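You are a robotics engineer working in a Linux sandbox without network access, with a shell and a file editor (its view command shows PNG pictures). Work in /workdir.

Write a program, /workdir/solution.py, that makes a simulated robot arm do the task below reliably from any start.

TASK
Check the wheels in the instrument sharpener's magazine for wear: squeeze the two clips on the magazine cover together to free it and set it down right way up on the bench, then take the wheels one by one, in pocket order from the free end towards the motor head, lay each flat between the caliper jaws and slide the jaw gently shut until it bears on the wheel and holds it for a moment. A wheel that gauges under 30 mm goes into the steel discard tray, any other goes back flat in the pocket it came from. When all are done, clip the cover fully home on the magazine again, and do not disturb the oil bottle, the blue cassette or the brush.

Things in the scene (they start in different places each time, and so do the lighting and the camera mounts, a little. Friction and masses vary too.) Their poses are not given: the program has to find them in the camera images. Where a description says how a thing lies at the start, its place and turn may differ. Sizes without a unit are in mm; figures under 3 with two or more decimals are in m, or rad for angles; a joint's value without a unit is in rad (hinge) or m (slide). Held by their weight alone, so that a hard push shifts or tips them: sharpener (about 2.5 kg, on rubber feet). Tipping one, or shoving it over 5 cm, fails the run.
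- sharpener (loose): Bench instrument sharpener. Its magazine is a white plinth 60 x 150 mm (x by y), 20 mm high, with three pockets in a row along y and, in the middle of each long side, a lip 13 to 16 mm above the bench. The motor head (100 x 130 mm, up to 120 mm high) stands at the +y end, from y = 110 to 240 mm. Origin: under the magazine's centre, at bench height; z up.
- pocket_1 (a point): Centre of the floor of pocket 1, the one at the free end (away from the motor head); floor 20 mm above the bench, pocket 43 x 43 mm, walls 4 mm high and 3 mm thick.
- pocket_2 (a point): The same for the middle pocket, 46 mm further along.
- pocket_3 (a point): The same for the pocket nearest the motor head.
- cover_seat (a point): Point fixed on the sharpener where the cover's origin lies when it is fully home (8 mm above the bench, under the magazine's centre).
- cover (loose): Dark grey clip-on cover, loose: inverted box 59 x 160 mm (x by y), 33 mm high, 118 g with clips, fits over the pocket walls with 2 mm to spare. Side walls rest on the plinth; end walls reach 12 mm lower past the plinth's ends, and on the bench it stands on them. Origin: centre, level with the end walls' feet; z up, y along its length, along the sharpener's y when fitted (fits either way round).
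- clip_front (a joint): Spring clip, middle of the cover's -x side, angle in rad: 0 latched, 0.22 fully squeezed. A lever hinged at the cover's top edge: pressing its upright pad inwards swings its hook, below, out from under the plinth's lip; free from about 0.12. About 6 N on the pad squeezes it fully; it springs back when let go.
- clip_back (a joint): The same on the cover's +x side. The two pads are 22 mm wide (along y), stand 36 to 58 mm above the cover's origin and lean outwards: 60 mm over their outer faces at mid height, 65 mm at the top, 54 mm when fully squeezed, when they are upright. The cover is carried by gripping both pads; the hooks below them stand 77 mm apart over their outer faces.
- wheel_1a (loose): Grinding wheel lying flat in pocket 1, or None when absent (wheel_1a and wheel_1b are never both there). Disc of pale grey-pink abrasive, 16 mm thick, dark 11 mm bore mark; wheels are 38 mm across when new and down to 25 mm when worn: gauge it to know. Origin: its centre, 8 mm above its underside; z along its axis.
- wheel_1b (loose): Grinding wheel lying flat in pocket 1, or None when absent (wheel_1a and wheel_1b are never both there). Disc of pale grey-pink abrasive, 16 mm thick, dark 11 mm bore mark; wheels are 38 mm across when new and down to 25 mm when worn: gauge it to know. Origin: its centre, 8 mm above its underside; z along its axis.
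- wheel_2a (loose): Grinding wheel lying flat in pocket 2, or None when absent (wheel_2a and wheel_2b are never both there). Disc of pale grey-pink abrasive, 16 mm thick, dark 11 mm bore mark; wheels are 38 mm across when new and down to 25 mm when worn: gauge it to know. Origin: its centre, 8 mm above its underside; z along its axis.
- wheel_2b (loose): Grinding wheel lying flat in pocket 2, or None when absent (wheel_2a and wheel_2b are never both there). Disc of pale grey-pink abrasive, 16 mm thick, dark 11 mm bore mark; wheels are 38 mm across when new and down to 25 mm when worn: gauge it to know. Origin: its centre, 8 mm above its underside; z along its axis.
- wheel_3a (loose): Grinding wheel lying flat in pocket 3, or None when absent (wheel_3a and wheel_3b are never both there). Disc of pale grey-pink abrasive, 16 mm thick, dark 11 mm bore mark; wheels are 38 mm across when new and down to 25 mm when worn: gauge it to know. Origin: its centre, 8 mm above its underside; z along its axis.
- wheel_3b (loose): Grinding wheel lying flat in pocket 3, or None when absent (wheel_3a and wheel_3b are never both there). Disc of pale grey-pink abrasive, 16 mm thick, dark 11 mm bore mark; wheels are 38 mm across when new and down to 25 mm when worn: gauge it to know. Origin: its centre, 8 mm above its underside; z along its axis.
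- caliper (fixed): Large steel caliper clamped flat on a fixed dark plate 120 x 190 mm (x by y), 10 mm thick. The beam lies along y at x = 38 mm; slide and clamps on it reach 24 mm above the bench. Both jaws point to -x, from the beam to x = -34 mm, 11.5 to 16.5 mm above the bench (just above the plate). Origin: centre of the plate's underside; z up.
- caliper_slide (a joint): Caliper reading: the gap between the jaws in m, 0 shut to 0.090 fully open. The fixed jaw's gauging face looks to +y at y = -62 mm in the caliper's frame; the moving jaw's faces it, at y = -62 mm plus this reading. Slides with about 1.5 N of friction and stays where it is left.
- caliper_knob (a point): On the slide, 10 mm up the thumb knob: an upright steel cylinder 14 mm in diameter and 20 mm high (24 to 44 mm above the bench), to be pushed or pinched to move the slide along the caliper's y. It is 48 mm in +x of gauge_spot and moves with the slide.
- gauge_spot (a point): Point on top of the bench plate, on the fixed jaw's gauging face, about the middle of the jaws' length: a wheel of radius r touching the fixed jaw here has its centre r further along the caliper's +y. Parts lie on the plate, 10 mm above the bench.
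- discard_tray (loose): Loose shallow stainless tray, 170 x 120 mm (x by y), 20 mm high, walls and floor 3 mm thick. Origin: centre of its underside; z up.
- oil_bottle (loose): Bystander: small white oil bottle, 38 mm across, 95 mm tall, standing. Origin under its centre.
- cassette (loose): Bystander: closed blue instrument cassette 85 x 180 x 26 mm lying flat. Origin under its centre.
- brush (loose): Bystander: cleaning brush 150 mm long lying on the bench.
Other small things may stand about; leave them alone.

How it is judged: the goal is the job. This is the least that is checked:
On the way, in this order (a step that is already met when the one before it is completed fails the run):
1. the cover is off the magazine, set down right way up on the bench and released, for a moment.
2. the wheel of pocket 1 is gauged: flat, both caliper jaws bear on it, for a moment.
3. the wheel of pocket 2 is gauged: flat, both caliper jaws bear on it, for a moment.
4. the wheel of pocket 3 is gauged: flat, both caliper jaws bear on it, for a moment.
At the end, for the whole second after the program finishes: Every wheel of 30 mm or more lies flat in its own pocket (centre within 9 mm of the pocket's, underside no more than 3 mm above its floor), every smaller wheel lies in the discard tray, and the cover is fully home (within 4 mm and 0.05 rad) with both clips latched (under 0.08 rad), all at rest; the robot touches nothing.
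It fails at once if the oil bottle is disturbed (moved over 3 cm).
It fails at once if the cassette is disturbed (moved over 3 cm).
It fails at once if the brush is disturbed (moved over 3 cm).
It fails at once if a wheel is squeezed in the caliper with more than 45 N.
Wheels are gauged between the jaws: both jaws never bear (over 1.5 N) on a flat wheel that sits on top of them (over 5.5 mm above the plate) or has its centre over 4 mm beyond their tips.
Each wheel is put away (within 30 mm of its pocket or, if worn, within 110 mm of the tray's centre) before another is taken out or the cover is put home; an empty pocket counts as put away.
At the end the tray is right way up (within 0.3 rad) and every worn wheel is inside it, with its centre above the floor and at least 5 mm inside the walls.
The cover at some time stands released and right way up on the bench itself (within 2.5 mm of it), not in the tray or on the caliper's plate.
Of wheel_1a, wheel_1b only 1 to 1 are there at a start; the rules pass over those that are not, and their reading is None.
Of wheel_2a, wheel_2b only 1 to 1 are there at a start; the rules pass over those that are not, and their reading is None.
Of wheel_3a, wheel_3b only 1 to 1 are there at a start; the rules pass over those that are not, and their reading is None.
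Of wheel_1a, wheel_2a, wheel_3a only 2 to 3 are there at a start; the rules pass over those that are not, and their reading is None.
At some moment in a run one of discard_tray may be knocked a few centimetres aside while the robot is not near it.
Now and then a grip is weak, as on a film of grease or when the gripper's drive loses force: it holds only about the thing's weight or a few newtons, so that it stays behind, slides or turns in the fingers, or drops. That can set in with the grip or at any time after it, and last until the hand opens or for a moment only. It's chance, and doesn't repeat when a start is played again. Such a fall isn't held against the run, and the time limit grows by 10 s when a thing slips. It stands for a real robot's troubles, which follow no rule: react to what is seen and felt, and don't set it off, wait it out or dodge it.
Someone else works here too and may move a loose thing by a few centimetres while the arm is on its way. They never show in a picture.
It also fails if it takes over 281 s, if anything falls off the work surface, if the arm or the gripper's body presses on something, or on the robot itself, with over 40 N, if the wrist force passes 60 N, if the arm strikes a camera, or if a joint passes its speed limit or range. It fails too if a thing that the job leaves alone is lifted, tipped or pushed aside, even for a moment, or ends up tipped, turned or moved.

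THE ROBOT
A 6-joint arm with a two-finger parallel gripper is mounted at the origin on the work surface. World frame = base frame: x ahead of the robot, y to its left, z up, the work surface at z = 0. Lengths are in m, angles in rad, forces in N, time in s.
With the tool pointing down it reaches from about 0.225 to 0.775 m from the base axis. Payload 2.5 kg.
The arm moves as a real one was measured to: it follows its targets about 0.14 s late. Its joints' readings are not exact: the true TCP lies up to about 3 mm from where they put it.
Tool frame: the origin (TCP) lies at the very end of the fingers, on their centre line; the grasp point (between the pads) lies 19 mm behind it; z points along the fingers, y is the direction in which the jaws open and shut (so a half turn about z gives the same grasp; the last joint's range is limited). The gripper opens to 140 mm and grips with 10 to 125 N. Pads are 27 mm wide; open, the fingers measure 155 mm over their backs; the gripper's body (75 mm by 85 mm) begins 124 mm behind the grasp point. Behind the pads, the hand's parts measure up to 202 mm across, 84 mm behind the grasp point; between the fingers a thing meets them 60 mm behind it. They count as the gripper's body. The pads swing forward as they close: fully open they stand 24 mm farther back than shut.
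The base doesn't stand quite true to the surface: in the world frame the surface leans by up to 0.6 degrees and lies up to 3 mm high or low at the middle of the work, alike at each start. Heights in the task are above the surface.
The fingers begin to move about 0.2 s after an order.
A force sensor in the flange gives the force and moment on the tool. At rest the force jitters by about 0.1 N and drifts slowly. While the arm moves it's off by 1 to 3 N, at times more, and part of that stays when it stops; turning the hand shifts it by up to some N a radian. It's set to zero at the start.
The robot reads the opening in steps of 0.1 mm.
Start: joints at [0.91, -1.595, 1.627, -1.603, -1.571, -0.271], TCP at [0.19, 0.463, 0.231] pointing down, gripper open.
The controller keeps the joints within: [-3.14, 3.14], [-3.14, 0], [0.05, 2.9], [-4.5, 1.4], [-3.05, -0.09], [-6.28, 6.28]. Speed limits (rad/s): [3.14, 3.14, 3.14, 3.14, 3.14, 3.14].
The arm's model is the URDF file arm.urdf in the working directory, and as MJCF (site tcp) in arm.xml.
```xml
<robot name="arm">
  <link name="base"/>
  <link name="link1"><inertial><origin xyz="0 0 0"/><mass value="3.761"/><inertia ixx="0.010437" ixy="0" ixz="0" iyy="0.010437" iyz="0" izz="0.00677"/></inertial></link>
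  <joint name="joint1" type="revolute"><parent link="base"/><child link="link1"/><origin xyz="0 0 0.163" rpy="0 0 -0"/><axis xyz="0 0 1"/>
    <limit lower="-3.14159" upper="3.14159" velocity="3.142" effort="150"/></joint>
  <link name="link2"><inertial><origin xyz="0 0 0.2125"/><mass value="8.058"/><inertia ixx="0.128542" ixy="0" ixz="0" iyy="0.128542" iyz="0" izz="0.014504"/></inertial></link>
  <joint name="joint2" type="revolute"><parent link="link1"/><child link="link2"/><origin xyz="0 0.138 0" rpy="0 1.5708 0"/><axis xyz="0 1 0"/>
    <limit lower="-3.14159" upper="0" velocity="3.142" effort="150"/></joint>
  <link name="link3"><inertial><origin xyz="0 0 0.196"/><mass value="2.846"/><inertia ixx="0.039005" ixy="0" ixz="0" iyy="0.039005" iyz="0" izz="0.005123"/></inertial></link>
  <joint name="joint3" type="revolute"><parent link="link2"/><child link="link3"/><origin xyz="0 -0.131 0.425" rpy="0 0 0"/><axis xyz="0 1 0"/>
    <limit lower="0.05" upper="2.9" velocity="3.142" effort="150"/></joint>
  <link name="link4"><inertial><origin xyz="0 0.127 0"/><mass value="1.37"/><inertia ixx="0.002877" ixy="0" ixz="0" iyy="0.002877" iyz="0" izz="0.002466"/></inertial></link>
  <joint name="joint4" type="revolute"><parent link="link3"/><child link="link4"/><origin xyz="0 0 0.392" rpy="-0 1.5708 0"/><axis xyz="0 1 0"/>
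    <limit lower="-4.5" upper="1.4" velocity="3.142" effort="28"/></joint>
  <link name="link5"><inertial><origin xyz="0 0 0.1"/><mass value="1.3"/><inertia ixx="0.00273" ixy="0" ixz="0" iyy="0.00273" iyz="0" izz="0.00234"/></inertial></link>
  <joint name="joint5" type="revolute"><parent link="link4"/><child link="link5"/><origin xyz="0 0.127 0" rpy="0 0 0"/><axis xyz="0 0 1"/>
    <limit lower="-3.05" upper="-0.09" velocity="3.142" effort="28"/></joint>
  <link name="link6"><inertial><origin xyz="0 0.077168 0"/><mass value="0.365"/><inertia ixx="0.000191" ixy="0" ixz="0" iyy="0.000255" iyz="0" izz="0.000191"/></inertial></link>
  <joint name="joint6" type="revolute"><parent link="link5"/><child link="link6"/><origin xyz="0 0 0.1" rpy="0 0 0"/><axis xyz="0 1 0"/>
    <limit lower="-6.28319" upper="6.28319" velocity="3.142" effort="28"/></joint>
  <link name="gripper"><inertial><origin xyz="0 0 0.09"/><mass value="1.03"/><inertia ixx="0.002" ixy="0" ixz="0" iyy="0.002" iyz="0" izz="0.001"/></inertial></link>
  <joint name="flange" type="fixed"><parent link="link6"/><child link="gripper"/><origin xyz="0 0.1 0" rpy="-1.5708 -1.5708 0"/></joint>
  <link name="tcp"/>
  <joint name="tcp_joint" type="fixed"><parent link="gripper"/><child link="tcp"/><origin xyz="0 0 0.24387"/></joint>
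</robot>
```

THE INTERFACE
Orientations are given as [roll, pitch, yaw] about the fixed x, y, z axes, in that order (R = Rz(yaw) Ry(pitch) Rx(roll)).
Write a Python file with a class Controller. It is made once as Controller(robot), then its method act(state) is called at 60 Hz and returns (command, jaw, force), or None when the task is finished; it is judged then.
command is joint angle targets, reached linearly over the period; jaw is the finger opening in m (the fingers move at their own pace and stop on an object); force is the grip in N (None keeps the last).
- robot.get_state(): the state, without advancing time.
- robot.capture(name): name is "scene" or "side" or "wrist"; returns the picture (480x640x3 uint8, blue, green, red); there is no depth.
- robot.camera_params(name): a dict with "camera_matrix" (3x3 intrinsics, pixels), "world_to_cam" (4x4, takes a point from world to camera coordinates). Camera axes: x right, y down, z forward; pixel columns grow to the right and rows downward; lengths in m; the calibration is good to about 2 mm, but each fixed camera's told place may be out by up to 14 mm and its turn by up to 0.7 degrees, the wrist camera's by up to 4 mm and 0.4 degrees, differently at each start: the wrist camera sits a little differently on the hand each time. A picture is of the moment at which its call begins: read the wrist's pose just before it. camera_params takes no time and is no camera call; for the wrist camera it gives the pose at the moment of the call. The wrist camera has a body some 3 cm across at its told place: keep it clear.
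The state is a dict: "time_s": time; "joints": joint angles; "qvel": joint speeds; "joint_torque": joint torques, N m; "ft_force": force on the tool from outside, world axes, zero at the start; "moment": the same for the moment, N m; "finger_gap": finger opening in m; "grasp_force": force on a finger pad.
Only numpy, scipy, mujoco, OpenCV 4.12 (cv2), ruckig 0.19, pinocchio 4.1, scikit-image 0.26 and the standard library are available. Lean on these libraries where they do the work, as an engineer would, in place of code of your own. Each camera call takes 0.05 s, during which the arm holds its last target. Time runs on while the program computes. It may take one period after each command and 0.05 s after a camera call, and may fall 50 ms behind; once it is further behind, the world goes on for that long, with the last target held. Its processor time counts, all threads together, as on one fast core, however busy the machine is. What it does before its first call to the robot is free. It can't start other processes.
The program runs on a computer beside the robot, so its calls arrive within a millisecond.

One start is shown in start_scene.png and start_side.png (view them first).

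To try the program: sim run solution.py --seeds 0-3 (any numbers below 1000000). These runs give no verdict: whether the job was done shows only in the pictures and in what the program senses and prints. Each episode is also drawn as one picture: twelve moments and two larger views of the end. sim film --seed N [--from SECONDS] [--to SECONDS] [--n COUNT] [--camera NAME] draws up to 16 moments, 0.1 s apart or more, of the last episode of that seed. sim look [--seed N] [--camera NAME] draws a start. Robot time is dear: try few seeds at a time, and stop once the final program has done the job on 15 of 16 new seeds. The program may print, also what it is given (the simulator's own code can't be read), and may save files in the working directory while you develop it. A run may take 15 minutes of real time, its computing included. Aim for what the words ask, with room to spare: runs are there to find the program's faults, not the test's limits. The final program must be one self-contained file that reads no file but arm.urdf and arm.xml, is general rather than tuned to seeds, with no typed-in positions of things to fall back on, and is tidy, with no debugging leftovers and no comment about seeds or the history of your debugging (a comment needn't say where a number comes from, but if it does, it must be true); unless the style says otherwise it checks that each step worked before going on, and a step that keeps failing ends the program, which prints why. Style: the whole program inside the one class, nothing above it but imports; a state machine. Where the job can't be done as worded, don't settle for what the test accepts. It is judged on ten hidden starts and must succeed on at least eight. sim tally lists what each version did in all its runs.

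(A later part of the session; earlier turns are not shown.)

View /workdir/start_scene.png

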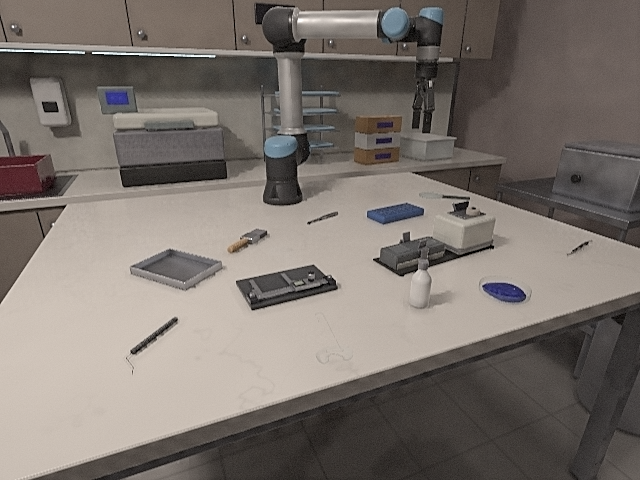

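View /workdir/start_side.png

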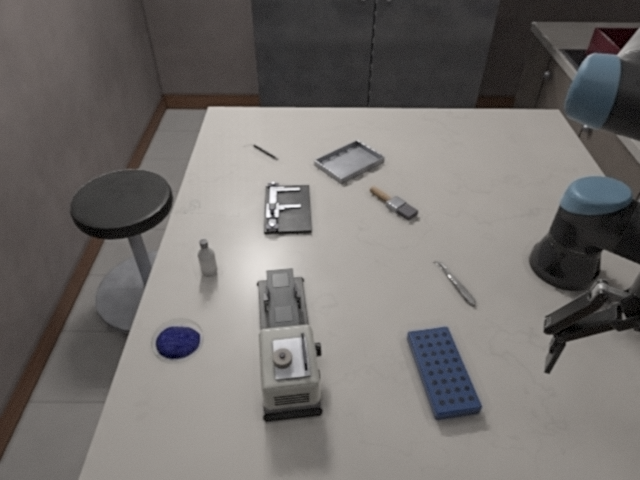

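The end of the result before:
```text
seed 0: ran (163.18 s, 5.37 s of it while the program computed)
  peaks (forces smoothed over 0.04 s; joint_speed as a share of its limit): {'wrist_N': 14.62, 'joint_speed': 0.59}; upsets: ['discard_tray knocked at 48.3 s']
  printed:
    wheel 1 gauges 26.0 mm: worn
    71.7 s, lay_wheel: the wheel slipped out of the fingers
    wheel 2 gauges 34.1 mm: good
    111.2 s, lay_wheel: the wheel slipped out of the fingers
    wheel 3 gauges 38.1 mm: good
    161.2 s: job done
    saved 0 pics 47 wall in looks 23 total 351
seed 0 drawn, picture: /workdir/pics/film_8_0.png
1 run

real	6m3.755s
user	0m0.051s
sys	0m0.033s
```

```bash
cd /workdir; cat data/r0.txt | cut -c1-170; uptime
```

View /workdir/pics/film_8_0.png

```text
0.0 >> survey 0
1.9   pic 0
3.9   pic 1
5.7   pic 2
5.7     fit frame 0.82 [ 0.5476 -0.1842 -0.0031  0.      0.      0.1748  0.    ] d [-0.3549 -1.1827 -3.1226] 
5.7     fit frame 0.24 [ 0.5501 -0.1999 -0.0056  0.      0.      0.1735  0.    ] d [-0.9047  1.1372 -5.5915] 
5.7     fit frame 0.40 [ 0.5409 -0.1462 -0.0032  0.      0.      0.1743  0.    ] d [-1.0687  0.8271 -3.2057] 
5.7     fit frame 0.23 [ 0.545  -0.17   -0.0045  0.      0.      0.1743  0.    ] d [ 0.0186  0.9924 -4.4913] 
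5.7     fit sharpener 0.62 [ 0.5465  0.0421 -0.0006  0.      0.      6.0692  0.    ] d [ 1.5284  3.0724 -0.6344] 
5.7     fit sharpener 0.28 [ 0.5433  0.0269 -0.0002  0.      0.      6.0693  0.    ] d [ 1.2637 -0.0861 -0.1561] 
5.7     fit sharpener 0.29 [0.5478 0.047  0.0025 0.     0.     6.0694 0.    ] d [-0.1858 -3.9552  2.466 ] 
5.7     fit sharpener 0.20 [0.5521 0.0677 0.0001 0.     0.     2.9254 0.    ] d [1.1061 1.7048 0.1334] 
5.7     fit tray 0.66 [ 0.4561 -0.4546 -0.0078  0.      0.      2.2617  0.    ] d [-4.8926 -4.6451 -7.7596] 
5.7     fit tray 0.39 [ 0.4674 -0.4673 -0.0054  0.      0.      2.2587  0.    ] d [-5.6374 -2.3166 -5.3749] 
5.7     fit tray 0.32 [ 0.3724  0.3193 -0.004   0.      0.      1.6687  0.    ] d [-1.5568  1.2577 -4.0449] 
5.7     fit tray 0.36 [ 0.37    0.3445 -0.0027  0.      0.      1.6758  0.    ] d [-1.0166 -0.4909 -2.7286] 
5.7 >> calibrate 0
9.6   pic 3
10.7   pic 4
12.6   pic 5
14.4   pic 6
14.4     fit frame 0.90 [ 0.5508 -0.1862 -0.0021 -0.0026  0.0027  0.1723  0.    ] d [ 3.1851 -1.9762  1.0389] [-0.0004 -0.0045 -0.0006 -0.0029  0.0032  0.0019]
14.4     fit frame 1.00 [ 0.5508 -0.1862 -0.0022 -0.0026  0.0027  0.1722  0.    ] d [-0.0158 -0.0007 -0.0677] 
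14.4     fit slide 1.00 [ 0.5508 -0.1862 -0.0022 -0.0026  0.0027  0.1722  0.0287] d [0. 0. 0.] 
17.7   touch True left 9.99 [ 0.5044 -0.1233  0.0098] gf 6.3
17.7 >> open_caliper 0
19.4   pic 7
19.4     fit frame 0.96 [ 0.5506 -0.1861  0.0001 -0.0026  0.0027  0.1728  0.0287] d [-0.2204  0.0423  0.2407] 
19.4     fit slide 1.00 [ 0.5506 -0.1861  0.0001 -0.0026  0.0027  0.1728  0.0287] d [0. 0. 0.] 
20.7   touch False left 0.05 [ 0.5872 -0.1729  0.0308] gf 0.0
21.8   touch False left 0.35 [ 0.5824 -0.1454  0.0307] gf 0.8
22.2   pic 8
22.2     fit frame 0.95 [ 0.5505 -0.1861  0.0004 -0.0026  0.0027  0.1731  0.0287] d [-0.3462  0.0464  0.5172] 
22.2     fit slide 1.00 [ 0.5505 -0.1861  0.0004 -0.0026  0.0027  0.1731  0.0495] d [0. 0. 0.] 
22.2     fit slide 1.00 [ 0.5505 -0.1861  0.0004 -0.0026  0.0027  0.1731  0.0495] d [0. 0. 0.] 
22.2 >> grip_cover 0
24.4   pic 9
24.4     fit cover 0.97 [ 0.5494  0.0403  0.0091 -0.0034  0.0015 -0.213   0.    ] d [ 2.8725 -1.8189  1.8415] 
26.4   touch False left 0.08 [0.5495 0.0403 0.0476] gf 0.0
28.4   touch False left 0.19 [0.5495 0.0405 0.0624] gf 30.0
28.4 >> park_cover 0
30.7   pic 10
30.7     fit held 0.78 [ 0.4187  0.0842  0.0179 -0.0016  0.0018 -0.2119  0.    ] d [-0.2114  0.1104 -1.4699] 
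30.7     fit held 0.68 [ 0.4187  0.0843  0.0177 -0.0012  0.0018 -0.212   0.    ] d [-0.1894  0.2802  6.3207] 
30.7     fit held 0.74 [ 0.4187  0.0842  0.0178 -0.0018  0.0018 -0.212   0.    ] d [-0.1963  0.1597  2.4757] 
30.7     fit held 0.50 [ 0.4185  0.0818  0.0198  0.0355  0.0018 -0.217   0.    ] d [-0.3988 -2.2351  4.4255] 
32.7   touch True left 8.19 [0.4198 0.084  0.0405] gf 30.4
32.7   release gap 51.6 gf 30.36
34.3   pic 11
34.3     fit cover 0.78 [ 0.4197  0.0841 -0.0005  0.0023 -0.0171 -0.2123  0.    ] d [0.7425 0.1241 0.1131] 
34.3     fit cover 0.78 [ 0.4197  0.0841 -0.0005  0.0023 -0.0171 -0.2123  0.    ] d [0.7425 0.1241 0.1131] 
34.3     fit cover 0.06 [ 0.4797  0.0518  0.0005  0.0006 -0.0043 -0.3277  0.    ] d [0.6813 1.7874 1.0899] 
34.3     fit cover 0.06 [ 0.4793  0.0356  0.0007 -0.036  -0.0015 -0.2274  0.    ] d [0.3441 1.6271 1.3088] 
34.3     fit cover 0.33 [ 0.417   0.0711 -0.0006  0.0038 -0.019  -0.2125  0.    ] d [2.0377 1.1353 0.0672] 
34.3 >> grip_wheel 0
36.0   pic 12
36.0     fit bore 1.00 [ 0.5405 -0.0073  0.0212  0.      0.      0.      0.    ] d [-0.4357 -0.2882  0.    ] 
37.6   touch False left 0.06 [ 0.5405 -0.0073  0.0278] gf 0.0
38.1 >> lay_wheel 0
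41.8   touch True left 5.89 [ 0.5486 -0.2298  0.0184] gf 20.6
41.8   release gap 23.9 gf 20.62
42.3 >> gauge 0
44.7   pic 13
44.7     fit frame 0.96 [ 0.5507 -0.1861  0.0003 -0.0026  0.0027  0.1732  0.0495] d [-0.167   0.0875  0.3618] 
44.7     fit slide 1.00 [ 0.5507 -0.1861  0.0003 -0.0026  0.0027  0.1732  0.0495] d [0. 0. 0.] 
44.7     fit slide 1.00 [ 0.5507 -0.1861  0.0003 -0.0026  0.0027  0.1732  0.0495] d [0. 0. 0.] 
46.0   touch False left 0.04 [ 0.5836 -0.1525  0.0308] gf 0.0
46.0     fit bore 1.00 [ 0.5486 -0.2295  0.01    0.      0.      0.      0.    ] d [0.3257 0.2339 0.    ] 
48.0   touch False left 0.35 [ 0.588  -0.1775  0.0308] gf 0.8
49.0   touch True left 8.02 [ 0.5883 -0.1788  0.0307] gf 3.2
49.8   pic 14
49.8     fit frame 0.92 [ 0.5505 -0.1862  0.0001 -0.0026  0.0027  0.1727  0.0495] d [-0.3011 -0.0021  0.2032] 
49.8     fit slide 0.93 [ 0.5505 -0.1862  0.0001 -0.0026  0.0027  0.1727  0.026 ] d [0. 0. 0.] 
49.8     fit bore 0.90 [ 0.5496 -0.236   0.01    0.      0.      0.      0.    ] d [-0.2534  0.6855  0.    ] 
51.6   touch False left 0.30 [ 0.5824 -0.1454  0.0307] gf 0.8
52.0   pic 15
52.0     fit frame 0.92 [ 0.5505 -0.1861  0.0004 -0.0026  0.0027  0.1732  0.026 ] d [-0.344   0.0339  0.4936] 
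52.0     fit slide 1.00 [ 0.5505 -0.1861  0.0004 -0.0026  0.0027  0.1732  0.0495] d [0. 0. 0.] 
52.0     fit slide 1.00 [ 0.5505 -0.1861  0.0004 -0.0026  0.0027  0.1732  0.0495] d [0. 0. 0.] 
52.0 >> grip_wheel 0
54.7   pic 16
54.7     fit bore 1.00 [ 0.5493 -0.2356  0.01    0.      0.      0.      0.    ] d [-0.2408  0.3612  0.    ] 
56.2   touch False left 0.03 [ 0.5493 -0.2356  0.0184] gf 0.0
56.8 >> discard_wheel 0
58.5   pic 17
58.5     fit tray 0.02 [ 0.4553 -0.4546  0.0004  0.0036  0.0009 -4.0337  0.    ] d [-0.8258  0.0644 -0.5791] 
58.5     fit tray 0.66 [ 0.4768 -0.5015 -0.0008  0.0036  0.0009 -4.0248  0.    ] d [-1.3327 -0.8727 -1.6931] 
58.5     fit tray 0.26 [ 0.4843 -0.5162  0.0016  0.0036  0.0009 -4.0207  0.    ] d [2.1586 0.4207 0.7122] 
58.5     fit tray 0.47 [ 0.4688 -0.4975  0.0024  0.0036  0.0009 -4.0241  0.    ] d [ 2.6582 -0.9021  1.4538] 
58.5     fit tray 0.39 [ 0.4684 -0.5074  0.0005  0.0036  0.0009 -4.1369  0.    ] d [ 0.2873  1.2402 -0.4709] 
59.6   pic 18
59.6     fit tray 0.60 [ 0.4749 -0.4987 -0.0016  0.0036  0.0009 -4.0263  0.    ] d [-1.9154  2.8277 -0.8023] 
59.6     fit tray 0.62 [ 0.4703 -0.5021 -0.0004  0.0036  0.0009 -4.021   0.    ] d [-0.5017 -0.6162  0.392 ] 
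59.6     fit tray 0.60 [ 0.4816 -0.5162 -0.0014  0.0036  0.0009 -4.0236  0.    ] d [-1.1328  1.3653 -0.6383] 
59.6     fit tray 0.51 [ 0.4798 -0.5046 -0.001   0.0036  0.0009 -4.0285  0.    ] d [-2.9997 -1.1143 -0.2668] 
59.6     fit tray 0.29 [ 0.4664 -0.4883 -0.0015  0.0036  0.0009 -4.0282  0.    ] d [-0.3392 -0.8058 -0.7021] 
59.6     fit bore 0.70 [ 0.5664 -0.5261  0.0014  0.      0.      0.      0.    ] d [-0.8328  0.2074  0.    ] 
62.7   touch True left 4.92 [ 0.4751 -0.4989  0.0133] gf 20.1
62.7   release gap 24.0 gf 20.12
63.1 >> check_tray 0
64.8   pic 19
64.8     fit tray 0.52 [ 0.475  -0.4993 -0.0037  0.0036  0.0009 -4.0262  0.    ] d [ 0.1869 -0.5931 -2.0972] 
64.8     fit tray 0.71 [ 0.4784 -0.5029 -0.002   0.0036  0.0009 -4.027   0.    ] d [-0.4752 -0.2376 -0.4606] 
64.8     fit tray 0.31 [ 0.4836 -0.5177 -0.0012  0.0036  0.0009 -4.0388  0.    ] d [ 0.7631 -1.0387  0.4008] 
64.8     fit tray 0.33 [ 0.4688 -0.5033 -0.0002  0.0036  0.0009 -4.0201  0.    ] d [1.9154 1.3832 1.3457] 
64.8     fit tray 0.52 [ 0.4723 -0.4954 -0.0018  0.0036  0.0009 -4.026   0.    ] d [ 1.4154 -2.7504 -0.1969] 
64.8     fit bore 1.00 [ 0.4752 -0.4987  0.001   0.      0.      0.      0.    ] d [ 0.407  -0.5757  0.    ] 
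64.8     fit bore 0.70 [ 0.4659 -0.4055  0.001   0.      0.      0.      0.    ] d [-0.5026 -0.9695  0.    ] 
64.8 >> grip_wheel 1
67.8   pic 20
67.8     fit bore 1.00 [0.5471 0.0388 0.0211 0.     0.     0.     0.    ] d [ 0.0495 -0.2863  0.    ] 
69.4   touch False left 0.12 [0.5471 0.0389 0.0277] gf 0.0
70.0 >> lay_wheel 1
71.7 >> find_wheel 1
74.1   pic 21
74.1     fit magazine 0.95 [ 0.5498  0.0405  0.0009 -0.0034  0.0015 -0.2128  0.    ] d [ 0.372   0.2844 -0.1818] 
74.1     fit tray 0.00 [ 0.4784 -0.5029 -0.002   0.0036  0.0009 -4.027   0.    ] d [0. 0. 0.] 
74.1     fit tray 0.00 [ 0.4184 -0.5629 -0.002   0.0036  0.0009  0.      0.    ] d [0. 0. 0.] 
74.1     fit tray 0.00 [ 0.4184 -0.5489 -0.002   0.0036  0.0009  0.      0.    ] d [0. 0. 0.] 
74.1     fit tray 0.00 [ 0.4184 -0.5349 -0.002   0.0036  0.0009  0.      0.    ] d [0. 0. 0.] 
74.1     fit tray 0.00 [ 0.4184 -0.5209 -0.002   0.0036  0.0009  0.      0.    ] d [0. 0. 0.] 
74.1     fit bore 1.00 [0.546  0.0386 0.0079 0.     0.     0.     0.    ] d [-0.1034  0.4218  0.    ] 
74.1     fit bore 1.00 [0.559  0.0858 0.0079 0.     0.     0.     0.    ] d [-0.311  -0.3917  0.    ] 
74.1     fit bore 1.00 [0.3528 0.3025 0.0079 0.     0.     0.     0.    ] d [-0.088   0.2832  0.    ] 
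74.1     fit bore 0.80 [0.3713 0.304  0.0079 0.     0.     0.     0.    ] d [0.3455 0.5614 0.    ] 
74.1     fit bore 1.00 [0.389  0.3055 0.0079 0.     0.     0.     0.    ] d [0.111  0.8714 0.    ] 
74.1     fit bore 1.00 [0.4091 0.2876 0.0079 0.     0.     0.     0.    ] d [-0.2577 -0.1803  0.    ] 
74.1     fit bore 0.89 [0.3913 0.286  0.0079 0.     0.     0.     0.    ] d [-0.0126  0.5629  0.    ] 
74.1     fit bore 1.00 [0.411  0.2677 0.0079 0.     0.     0.     0.    ] d [0.4592 0.2543 0.    ] 
74.1     fit bore 0.83 [0.3934 0.2659 0.0079 0.     0.     0.     0.    ] d [-0.317 -0.279  0.   ] 
74.1     fit bore 1.00 [0.4071 0.3071 0.0079 0.     0.     0.     0.    ] d [0.1301 0.0591 0.    ] 
74.1     fit bore 0.71 [0.2906 0.0189 0.0079 0.     0.     0.     0.    ] d [-1.0986 -0.1149  0.    ] 
74.1     fit bore 0.70 [0.4621 0.0707 0.0079 0.     0.     0.     0.    ] d [-0.0344  0.0827  0.    ] 
74.1     fit bore 0.80 [0.5473 0.0394 0.0199 0.     0.     0.     0.    ] d [ 0.0943 -0.4917  0.    ] 
74.1     fit bore 1.00 [0.5599 0.0849 0.0199 0.     0.     0.     0.    ] d [-0.3364  0.2202  0.    ] 
75.4   pic 22
76.5   pic 23
76.5     fit bore 1.00 [0.5473 0.0392 0.0199 0.     0.     0.     0.    ] d [ 0.0155 -0.1517  0.    ] 
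76.5     fit bore 1.00 [ 0.5472  0.0392  0.0189 -0.0034  0.0015 -0.213   0.    ] d [-0.132   0.0072 -0.9935] 
76.5 >> grip_wheel 1
79.2   pic 24
79.2     fit bore 1.00 [0.5468 0.0396 0.0189 0.     0.     0.     0.    ] d [-0.4442  0.3554  0.    ] 
80.8   touch False left 0.08 [0.5468 0.0396 0.0271] gf 0.0
81.3 >> lay_wheel 1
85.6   touch True left 3.80 [ 0.5479 -0.2264  0.018 ] gf 20.6
85.6   release gap 32.1 gf 20.62
86.0 >> gauge 1
88.5   pic 25
88.5     fit frame 0.96 [ 0.5507 -0.1861  0.0003 -0.0026  0.0027  0.1732  0.0495] d [-0.1726  0.0942  0.3601] 
88.5     fit slide 1.00 [ 0.5507 -0.1861  0.0003 -0.0026  0.0027  0.1732  0.0495] d [0. 0. 0.] 
88.5     fit slide 1.00 [ 0.5507 -0.1861  0.0003 -0.0026  0.0027  0.1732  0.0495] d [0. 0. 0.] 
89.8   touch False left 0.06 [ 0.5836 -0.1525  0.0308] gf 0.0
89.8     fit bore 1.00 [ 0.5481 -0.2267  0.01    0.      0.      0.      0.    ] d [ 0.4083 -0.3879  0.    ] 
91.2   touch False left 0.30 [ 0.5866 -0.1695  0.0308] gf 0.8
92.3   touch True left 7.88 [ 0.5869 -0.1709  0.0307] gf 3.3
93.1   pic 26
93.1     fit frame 0.92 [ 0.5505 -0.1862  0.0002 -0.0026  0.0027  0.1725  0.0495] d [-0.2937 -0.0432  0.3102] 
93.1     fit slide 0.91 [ 0.5505 -0.1862  0.0002 -0.0026  0.0027  0.1725  0.0341] d [0. 0. 0.] 
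93.1     fit bore 0.90 [ 0.5489 -0.2321  0.01    0.      0.      0.      0.    ] d [-0.4524  0.6223  0.    ] 
94.7   touch False left 0.30 [ 0.5824 -0.1454  0.0307] gf 0.8
95.1   pic 27
95.1     fit frame 0.88 [ 0.5505 -0.1861  0.0004 -0.0026  0.0027  0.1732  0.0341] d [-0.3444  0.0404  0.4785] 
95.1     fit slide 1.00 [ 0.5505 -0.1861  0.0004 -0.0026  0.0027  0.1732  0.0495] d [0. 0. 0.] 
95.1     fit slide 1.00 [ 0.5505 -0.1861  0.0004 -0.0026  0.0027  0.1732  0.0495] d [0. 0. 0.] 
95.1 >> grip_wheel 1
97.8   pic 28
97.8     fit bore 1.00 [ 0.5486 -0.2317  0.01    0.      0.      0.      0.    ] d [-0.2555  0.3928  0.    ] 
99.5   touch False left 0.09 [ 0.5486 -0.2317  0.0166] gf 0.0
100.0 >> return_wheel 1
102.4   pic 29
102.4     fit magazine 0.95 [ 0.5494  0.0402  0.0012 -0.0034  0.0015 -0.2139  0.    ] d [ 0.0073 -0.0475  0.115 ] 
105.0   touch True left 2.14 [0.5497 0.0403 0.0257] gf 20.1
105.0   release gap 32.2 gf 20.13
106.2   pic 30
106.2     fit bore 1.00 [0.5494 0.0397 0.0211 0.     0.     0.     0.    ] d [-0.018   0.6291  0.    ] 
106.2 >> grip_wheel 2
107.2   pic 31
107.2     fit bore 1.00 [0.5593 0.0844 0.0209 0.     0.     0.     0.    ] d [0.1371 0.3084 0.    ] 
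108.8   touch False left 0.09 [0.5593 0.0844 0.0275] gf 0.0
109.3 >> lay_wheel 2
111.2 >> find_wheel 2
113.7   pic 32
113.7     fit magazine 0.98 [ 0.5498  0.0406  0.0007 -0.0034  0.0015 -0.2129  0.    ] d [ 0.3778  0.3635 -0.3609] 
113.7     fit tray 0.00 [ 0.4784 -0.5029 -0.002   0.0036  0.0009 -4.027   0.    ] d [0. 0. 0.] 
113.7     fit tray 0.00 [ 0.4184 -0.5629 -0.002   0.0036  0.0009  0.      0.    ] d [0. 0. 0.] 
113.7     fit tray 0.00 [ 0.4184 -0.5489 -0.002   0.0036  0.0009  0.      0.    ] d [0. 0. 0.] 
113.7     fit tray 0.00 [ 0.4184 -0.5349 -0.002   0.0036  0.0009  0.      0.    ] d [0. 0. 0.] 
113.7     fit tray 0.00 [ 0.4184 -0.5209 -0.002   0.0036  0.0009  0.      0.    ] d [0. 0. 0.] 
113.7     fit bore 1.00 [0.5485 0.0379 0.0079 0.     0.     0.     0.    ] d [ 0.0045 -0.396   0.    ] 
113.7     fit bore 0.90 [0.5583 0.0841 0.0079 0.     0.     0.     0.    ] d [0.1932 0.2833 0.    ] 
113.7     fit bore 1.00 [0.3889 0.3058 0.0079 0.     0.     0.     0.    ] d [ 0.0253 -0.092   0.    ] 
113.7     fit bore 1.00 [0.405  0.3275 0.0079 0.     0.     0.     0.    ] d [0.5126 0.0422 0.    ] 
113.7     fit bore 1.00 [0.409  0.2874 0.0079 0.     0.     0.     0.    ] d [-0.289   0.7905  0.    ] 
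113.7     fit bore 1.00 [0.411  0.2675 0.0079 0.     0.     0.     0.    ] d [0.5628 0.0155 0.    ] 
113.7     fit bore 0.80 [0.4072 0.3072 0.0079 0.     0.     0.     0.    ] d [0.2893 0.1095 0.    ] 
113.7     fit bore 1.00 [0.3914 0.2857 0.0079 0.     0.     0.     0.    ] d [0.0934 0.2299 0.    ] 
113.7     fit bore 1.00 [0.3934 0.2657 0.0079 0.     0.     0.     0.    ] d [-0.3177  0.6724  0.    ] 
113.7     fit bore 1.00 [0.3489 0.3418 0.0079 0.     0.     0.     0.    ] d [ 0.8442 -0.0527  0.    ] 
113.7     fit bore 1.00 [0.3505 0.3229 0.0079 0.     0.     0.     0.    ] d [0.0202 0.2191 0.    ] 
113.7     fit bore 1.00 [0.3689 0.3244 0.0079 0.     0.     0.     0.    ] d [ 0.3715 -0.6392  0.    ] 
113.7     fit bore 1.00 [0.3671 0.3436 0.0079 0.     0.     0.     0.    ] d [-0.2205  0.5335  0.    ] 
113.7     fit bore 1.00 [0.5501 0.0402 0.0199 0.     0.     0.     0.    ] d [ 0.375  -0.0577  0.    ] 
113.7     fit bore 0.80 [0.5595 0.0849 0.0199 0.     0.     0.     0.    ] d [ 0.0125 -0.403   0.    ] 
115.2   pic 33
116.3   pic 34
116.3     fit bore 0.90 [0.5595 0.0848 0.0199 0.     0.     0.     0.    ] d [ 0.0561 -0.1547  0.    ] 
116.3     fit bore 0.95 [ 0.5594  0.0848  0.0189 -0.0034  0.0015 -0.213   0.    ] d [-0.1414  0.0121 -1.0428] 
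116.3 >> grip_wheel 2
119.1   pic 35
119.1     fit bore 1.00 [0.559  0.0851 0.0189 0.     0.     0.     0.    ] d [-0.4525  0.302   0.    ] 
120.6   touch False left 0.07 [0.5589 0.0851 0.0271] gf 0.0
121.2 >> lay_wheel 2
125.5   touch True left 3.96 [ 0.5476 -0.2245  0.0182] gf 20.2
125.5   release gap 36.0 gf 20.16
126.0 >> gauge 2
128.4   pic 36
128.4     fit frame 0.96 [ 0.5507 -0.1861  0.0003 -0.0026  0.0027  0.1732  0.0495] d [-0.1647  0.0783  0.3485] 
128.4     fit slide 1.00 [ 0.5507 -0.1861  0.0003 -0.0026  0.0027  0.1732  0.0494] d [0. 0. 0.] 
128.4     fit slide 1.00 [ 0.5507 -0.1861  0.0003 -0.0026  0.0027  0.1732  0.0494] d [0. 0. 0.] 
129.7   touch False left 0.04 [ 0.5836 -0.1525  0.0308] gf 0.0
129.7     fit bore 0.90 [ 0.5477 -0.2247  0.01    0.      0.      0.      0.    ] d [ 0.3664 -0.3077  0.    ] 
130.9   touch False left 0.35 [ 0.5859 -0.1656  0.0307] gf 0.8
131.9   touch True left 7.90 [ 0.5862 -0.167   0.0308] gf 3.2
132.7   pic 37
132.7     fit frame 0.88 [ 0.5505 -0.1862  0.0003 -0.0026  0.0027  0.1725  0.0494] d [-0.2891 -0.0357  0.3719] 
132.7     fit slide 0.93 [ 0.5505 -0.1862  0.0003 -0.0026  0.0027  0.1725  0.0381] d [0. 0. 0.] 
132.7     fit bore 0.90 [ 0.5485 -0.2301  0.01    0.      0.      0.      0.    ] d [-0.448   0.5563  0.    ] 
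133.7   touch False left 0.34 [ 0.5824 -0.1454  0.0307] gf 0.8
134.2   pic 38
134.2     fit frame 0.88 [ 0.5505 -0.1861  0.0004 -0.0026  0.0027  0.1732  0.0381] d [-0.3449  0.0392  0.4876] 
134.2     fit slide 1.00 [ 0.5505 -0.1861  0.0004 -0.0026  0.0027  0.1732  0.0495] d [0. 0. 0.] 
134.2     fit slide 1.00 [ 0.5505 -0.1861  0.0004 -0.0026  0.0027  0.1732  0.0495] d [0. 0. 0.] 
134.2 >> grip_wheel 2
136.8   pic 39
136.8     fit bore 1.00 [ 0.5483 -0.2297  0.01    0.      0.      0.      0.    ] d [-0.2182  0.4072  0.    ] 
138.5   touch False left 0.06 [ 0.5483 -0.2297  0.0166] gf 0.0
139.0 >> return_wheel 2
141.6   pic 40
141.6     fit magazine 0.79 [ 0.5494  0.0402  0.0003 -0.0034  0.0015 -0.2136  0.    ] d [ 0.0298 -0.0122 -0.782 ] 
141.6     fit magazine 0.79 [ 0.5494  0.0402  0.0003 -0.0034  0.0015 -0.2136  0.    ] d [ 0.0214  1.9522 -0.78  ] 
141.6     fit magazine 0.00 [ 0.5445  0.0173  0.0002 -0.0034  0.0015 -0.2133  0.    ] d [-0.9502 -0.967  -0.8418] 
141.6     fit magazine 0.64 [ 0.5517  0.0505  0.0004 -0.0034  0.0015 -0.2133  0.    ] d [ 0.2523  0.2494 -0.6529] 
141.6     fit magazine 0.31 [ 0.5412  0.0023  0.0002 -0.0034  0.0015 -0.2131  0.    ] d [-0.1919 -1.9852 -0.8371] 
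144.1   touch True left 2.18 [0.5595 0.0853 0.0256] gf 20.3
144.1   release gap 36.2 gf 20.25
145.3   pic 41
145.3     fit bore 1.00 [0.5592 0.0847 0.0209 0.     0.     0.     0.    ] d [0.0071 0.6594 0.    ] 
145.3 >> check_magazine 2
146.5   pic 42
146.5     fit magazine 1.00 [ 0.5497  0.0404  0.001  -0.0034  0.0015 -0.2139  0.    ] d [ 0.2563  0.1297 -0.1136] 
146.5     fit bore 1.00 [0.5498 0.0399 0.021  0.     0.     0.     0.    ] d [0.0601 0.6304 0.    ] 
146.5     fit bore 1.00 [0.5594 0.0848 0.0208 0.     0.     0.     0.    ] d [-0.0699  0.6421  0.    ] 
146.5 >> grip_cover 2
147.7   pic 43
147.7     fit cover 0.76 [ 0.4193  0.0839  0.0002 -0.0034  0.0015 -0.2124  0.    ] d [-0.4377 -0.2729  0.8526] 
147.7     fit cover 0.76 [ 0.4193  0.0839  0.0002 -0.0034  0.0015 -0.2124  0.    ] d [-0.4377 -0.2729  0.8526] 
147.7     fit cover 0.03 [ 0.4771  0.0435  0.0008 -0.0034  0.0015 -0.3238  0.    ] d [1.3486 1.3698 1.3818] 
147.7     fit cover 0.16 [ 0.4798  0.0544  0.0008 -0.0034  0.0015 -0.2989  0.    ] d [0.064  0.2982 1.472 ] 
147.7     fit cover 0.48 [ 0.4164  0.0713 -0.0013 -0.0034  0.0015 -0.2103  0.    ] d [ 0.6214 -0.8093 -0.6486] 
149.8   touch False left 0.04 [0.4194 0.084  0.0388] gf 0.0
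151.8   touch False left 0.10 [0.4194 0.084  0.0536] gf 30.0
151.8 >> fit_cover 2
153.5   pic 44
153.5     fit base 0.87 [ 0.5498  0.0402  0.0002 -0.0034  0.0015 -0.2125  0.    ] d [ 0.1038 -0.1468 -0.7434] 
153.5     fit held 0.89 [ 0.5493  0.0409  0.0484  0.0069  0.0019 -0.2155  0.    ] d [-0.2044  0.3672 -0.385 ] 
157.1   touch True left 3.41 [0.5506 0.0405 0.0484] gf 30.3
157.1   pic 45
157.1     fit held 0.94 [ 0.5503  0.0406  0.0084  0.0018 -0.0001 -0.2137  0.    ] d [-0.1659  0.6501 -0.4518] 
157.1   release gap 51.6 gf 30.31
157.6 >> check_cover 2
158.5   release gap 61.6 gf 2.04
160.1   pic 46
160.1     fit cover 0.99 [ 0.5501  0.0407  0.0086  0.0005 -0.0082 -0.2141  0.    ] d [ 0.3964  0.2552 -0.3381] 
 08:28:19 up 28 min,  0 users,  load average: 0.93, 0.73, 0.50
```

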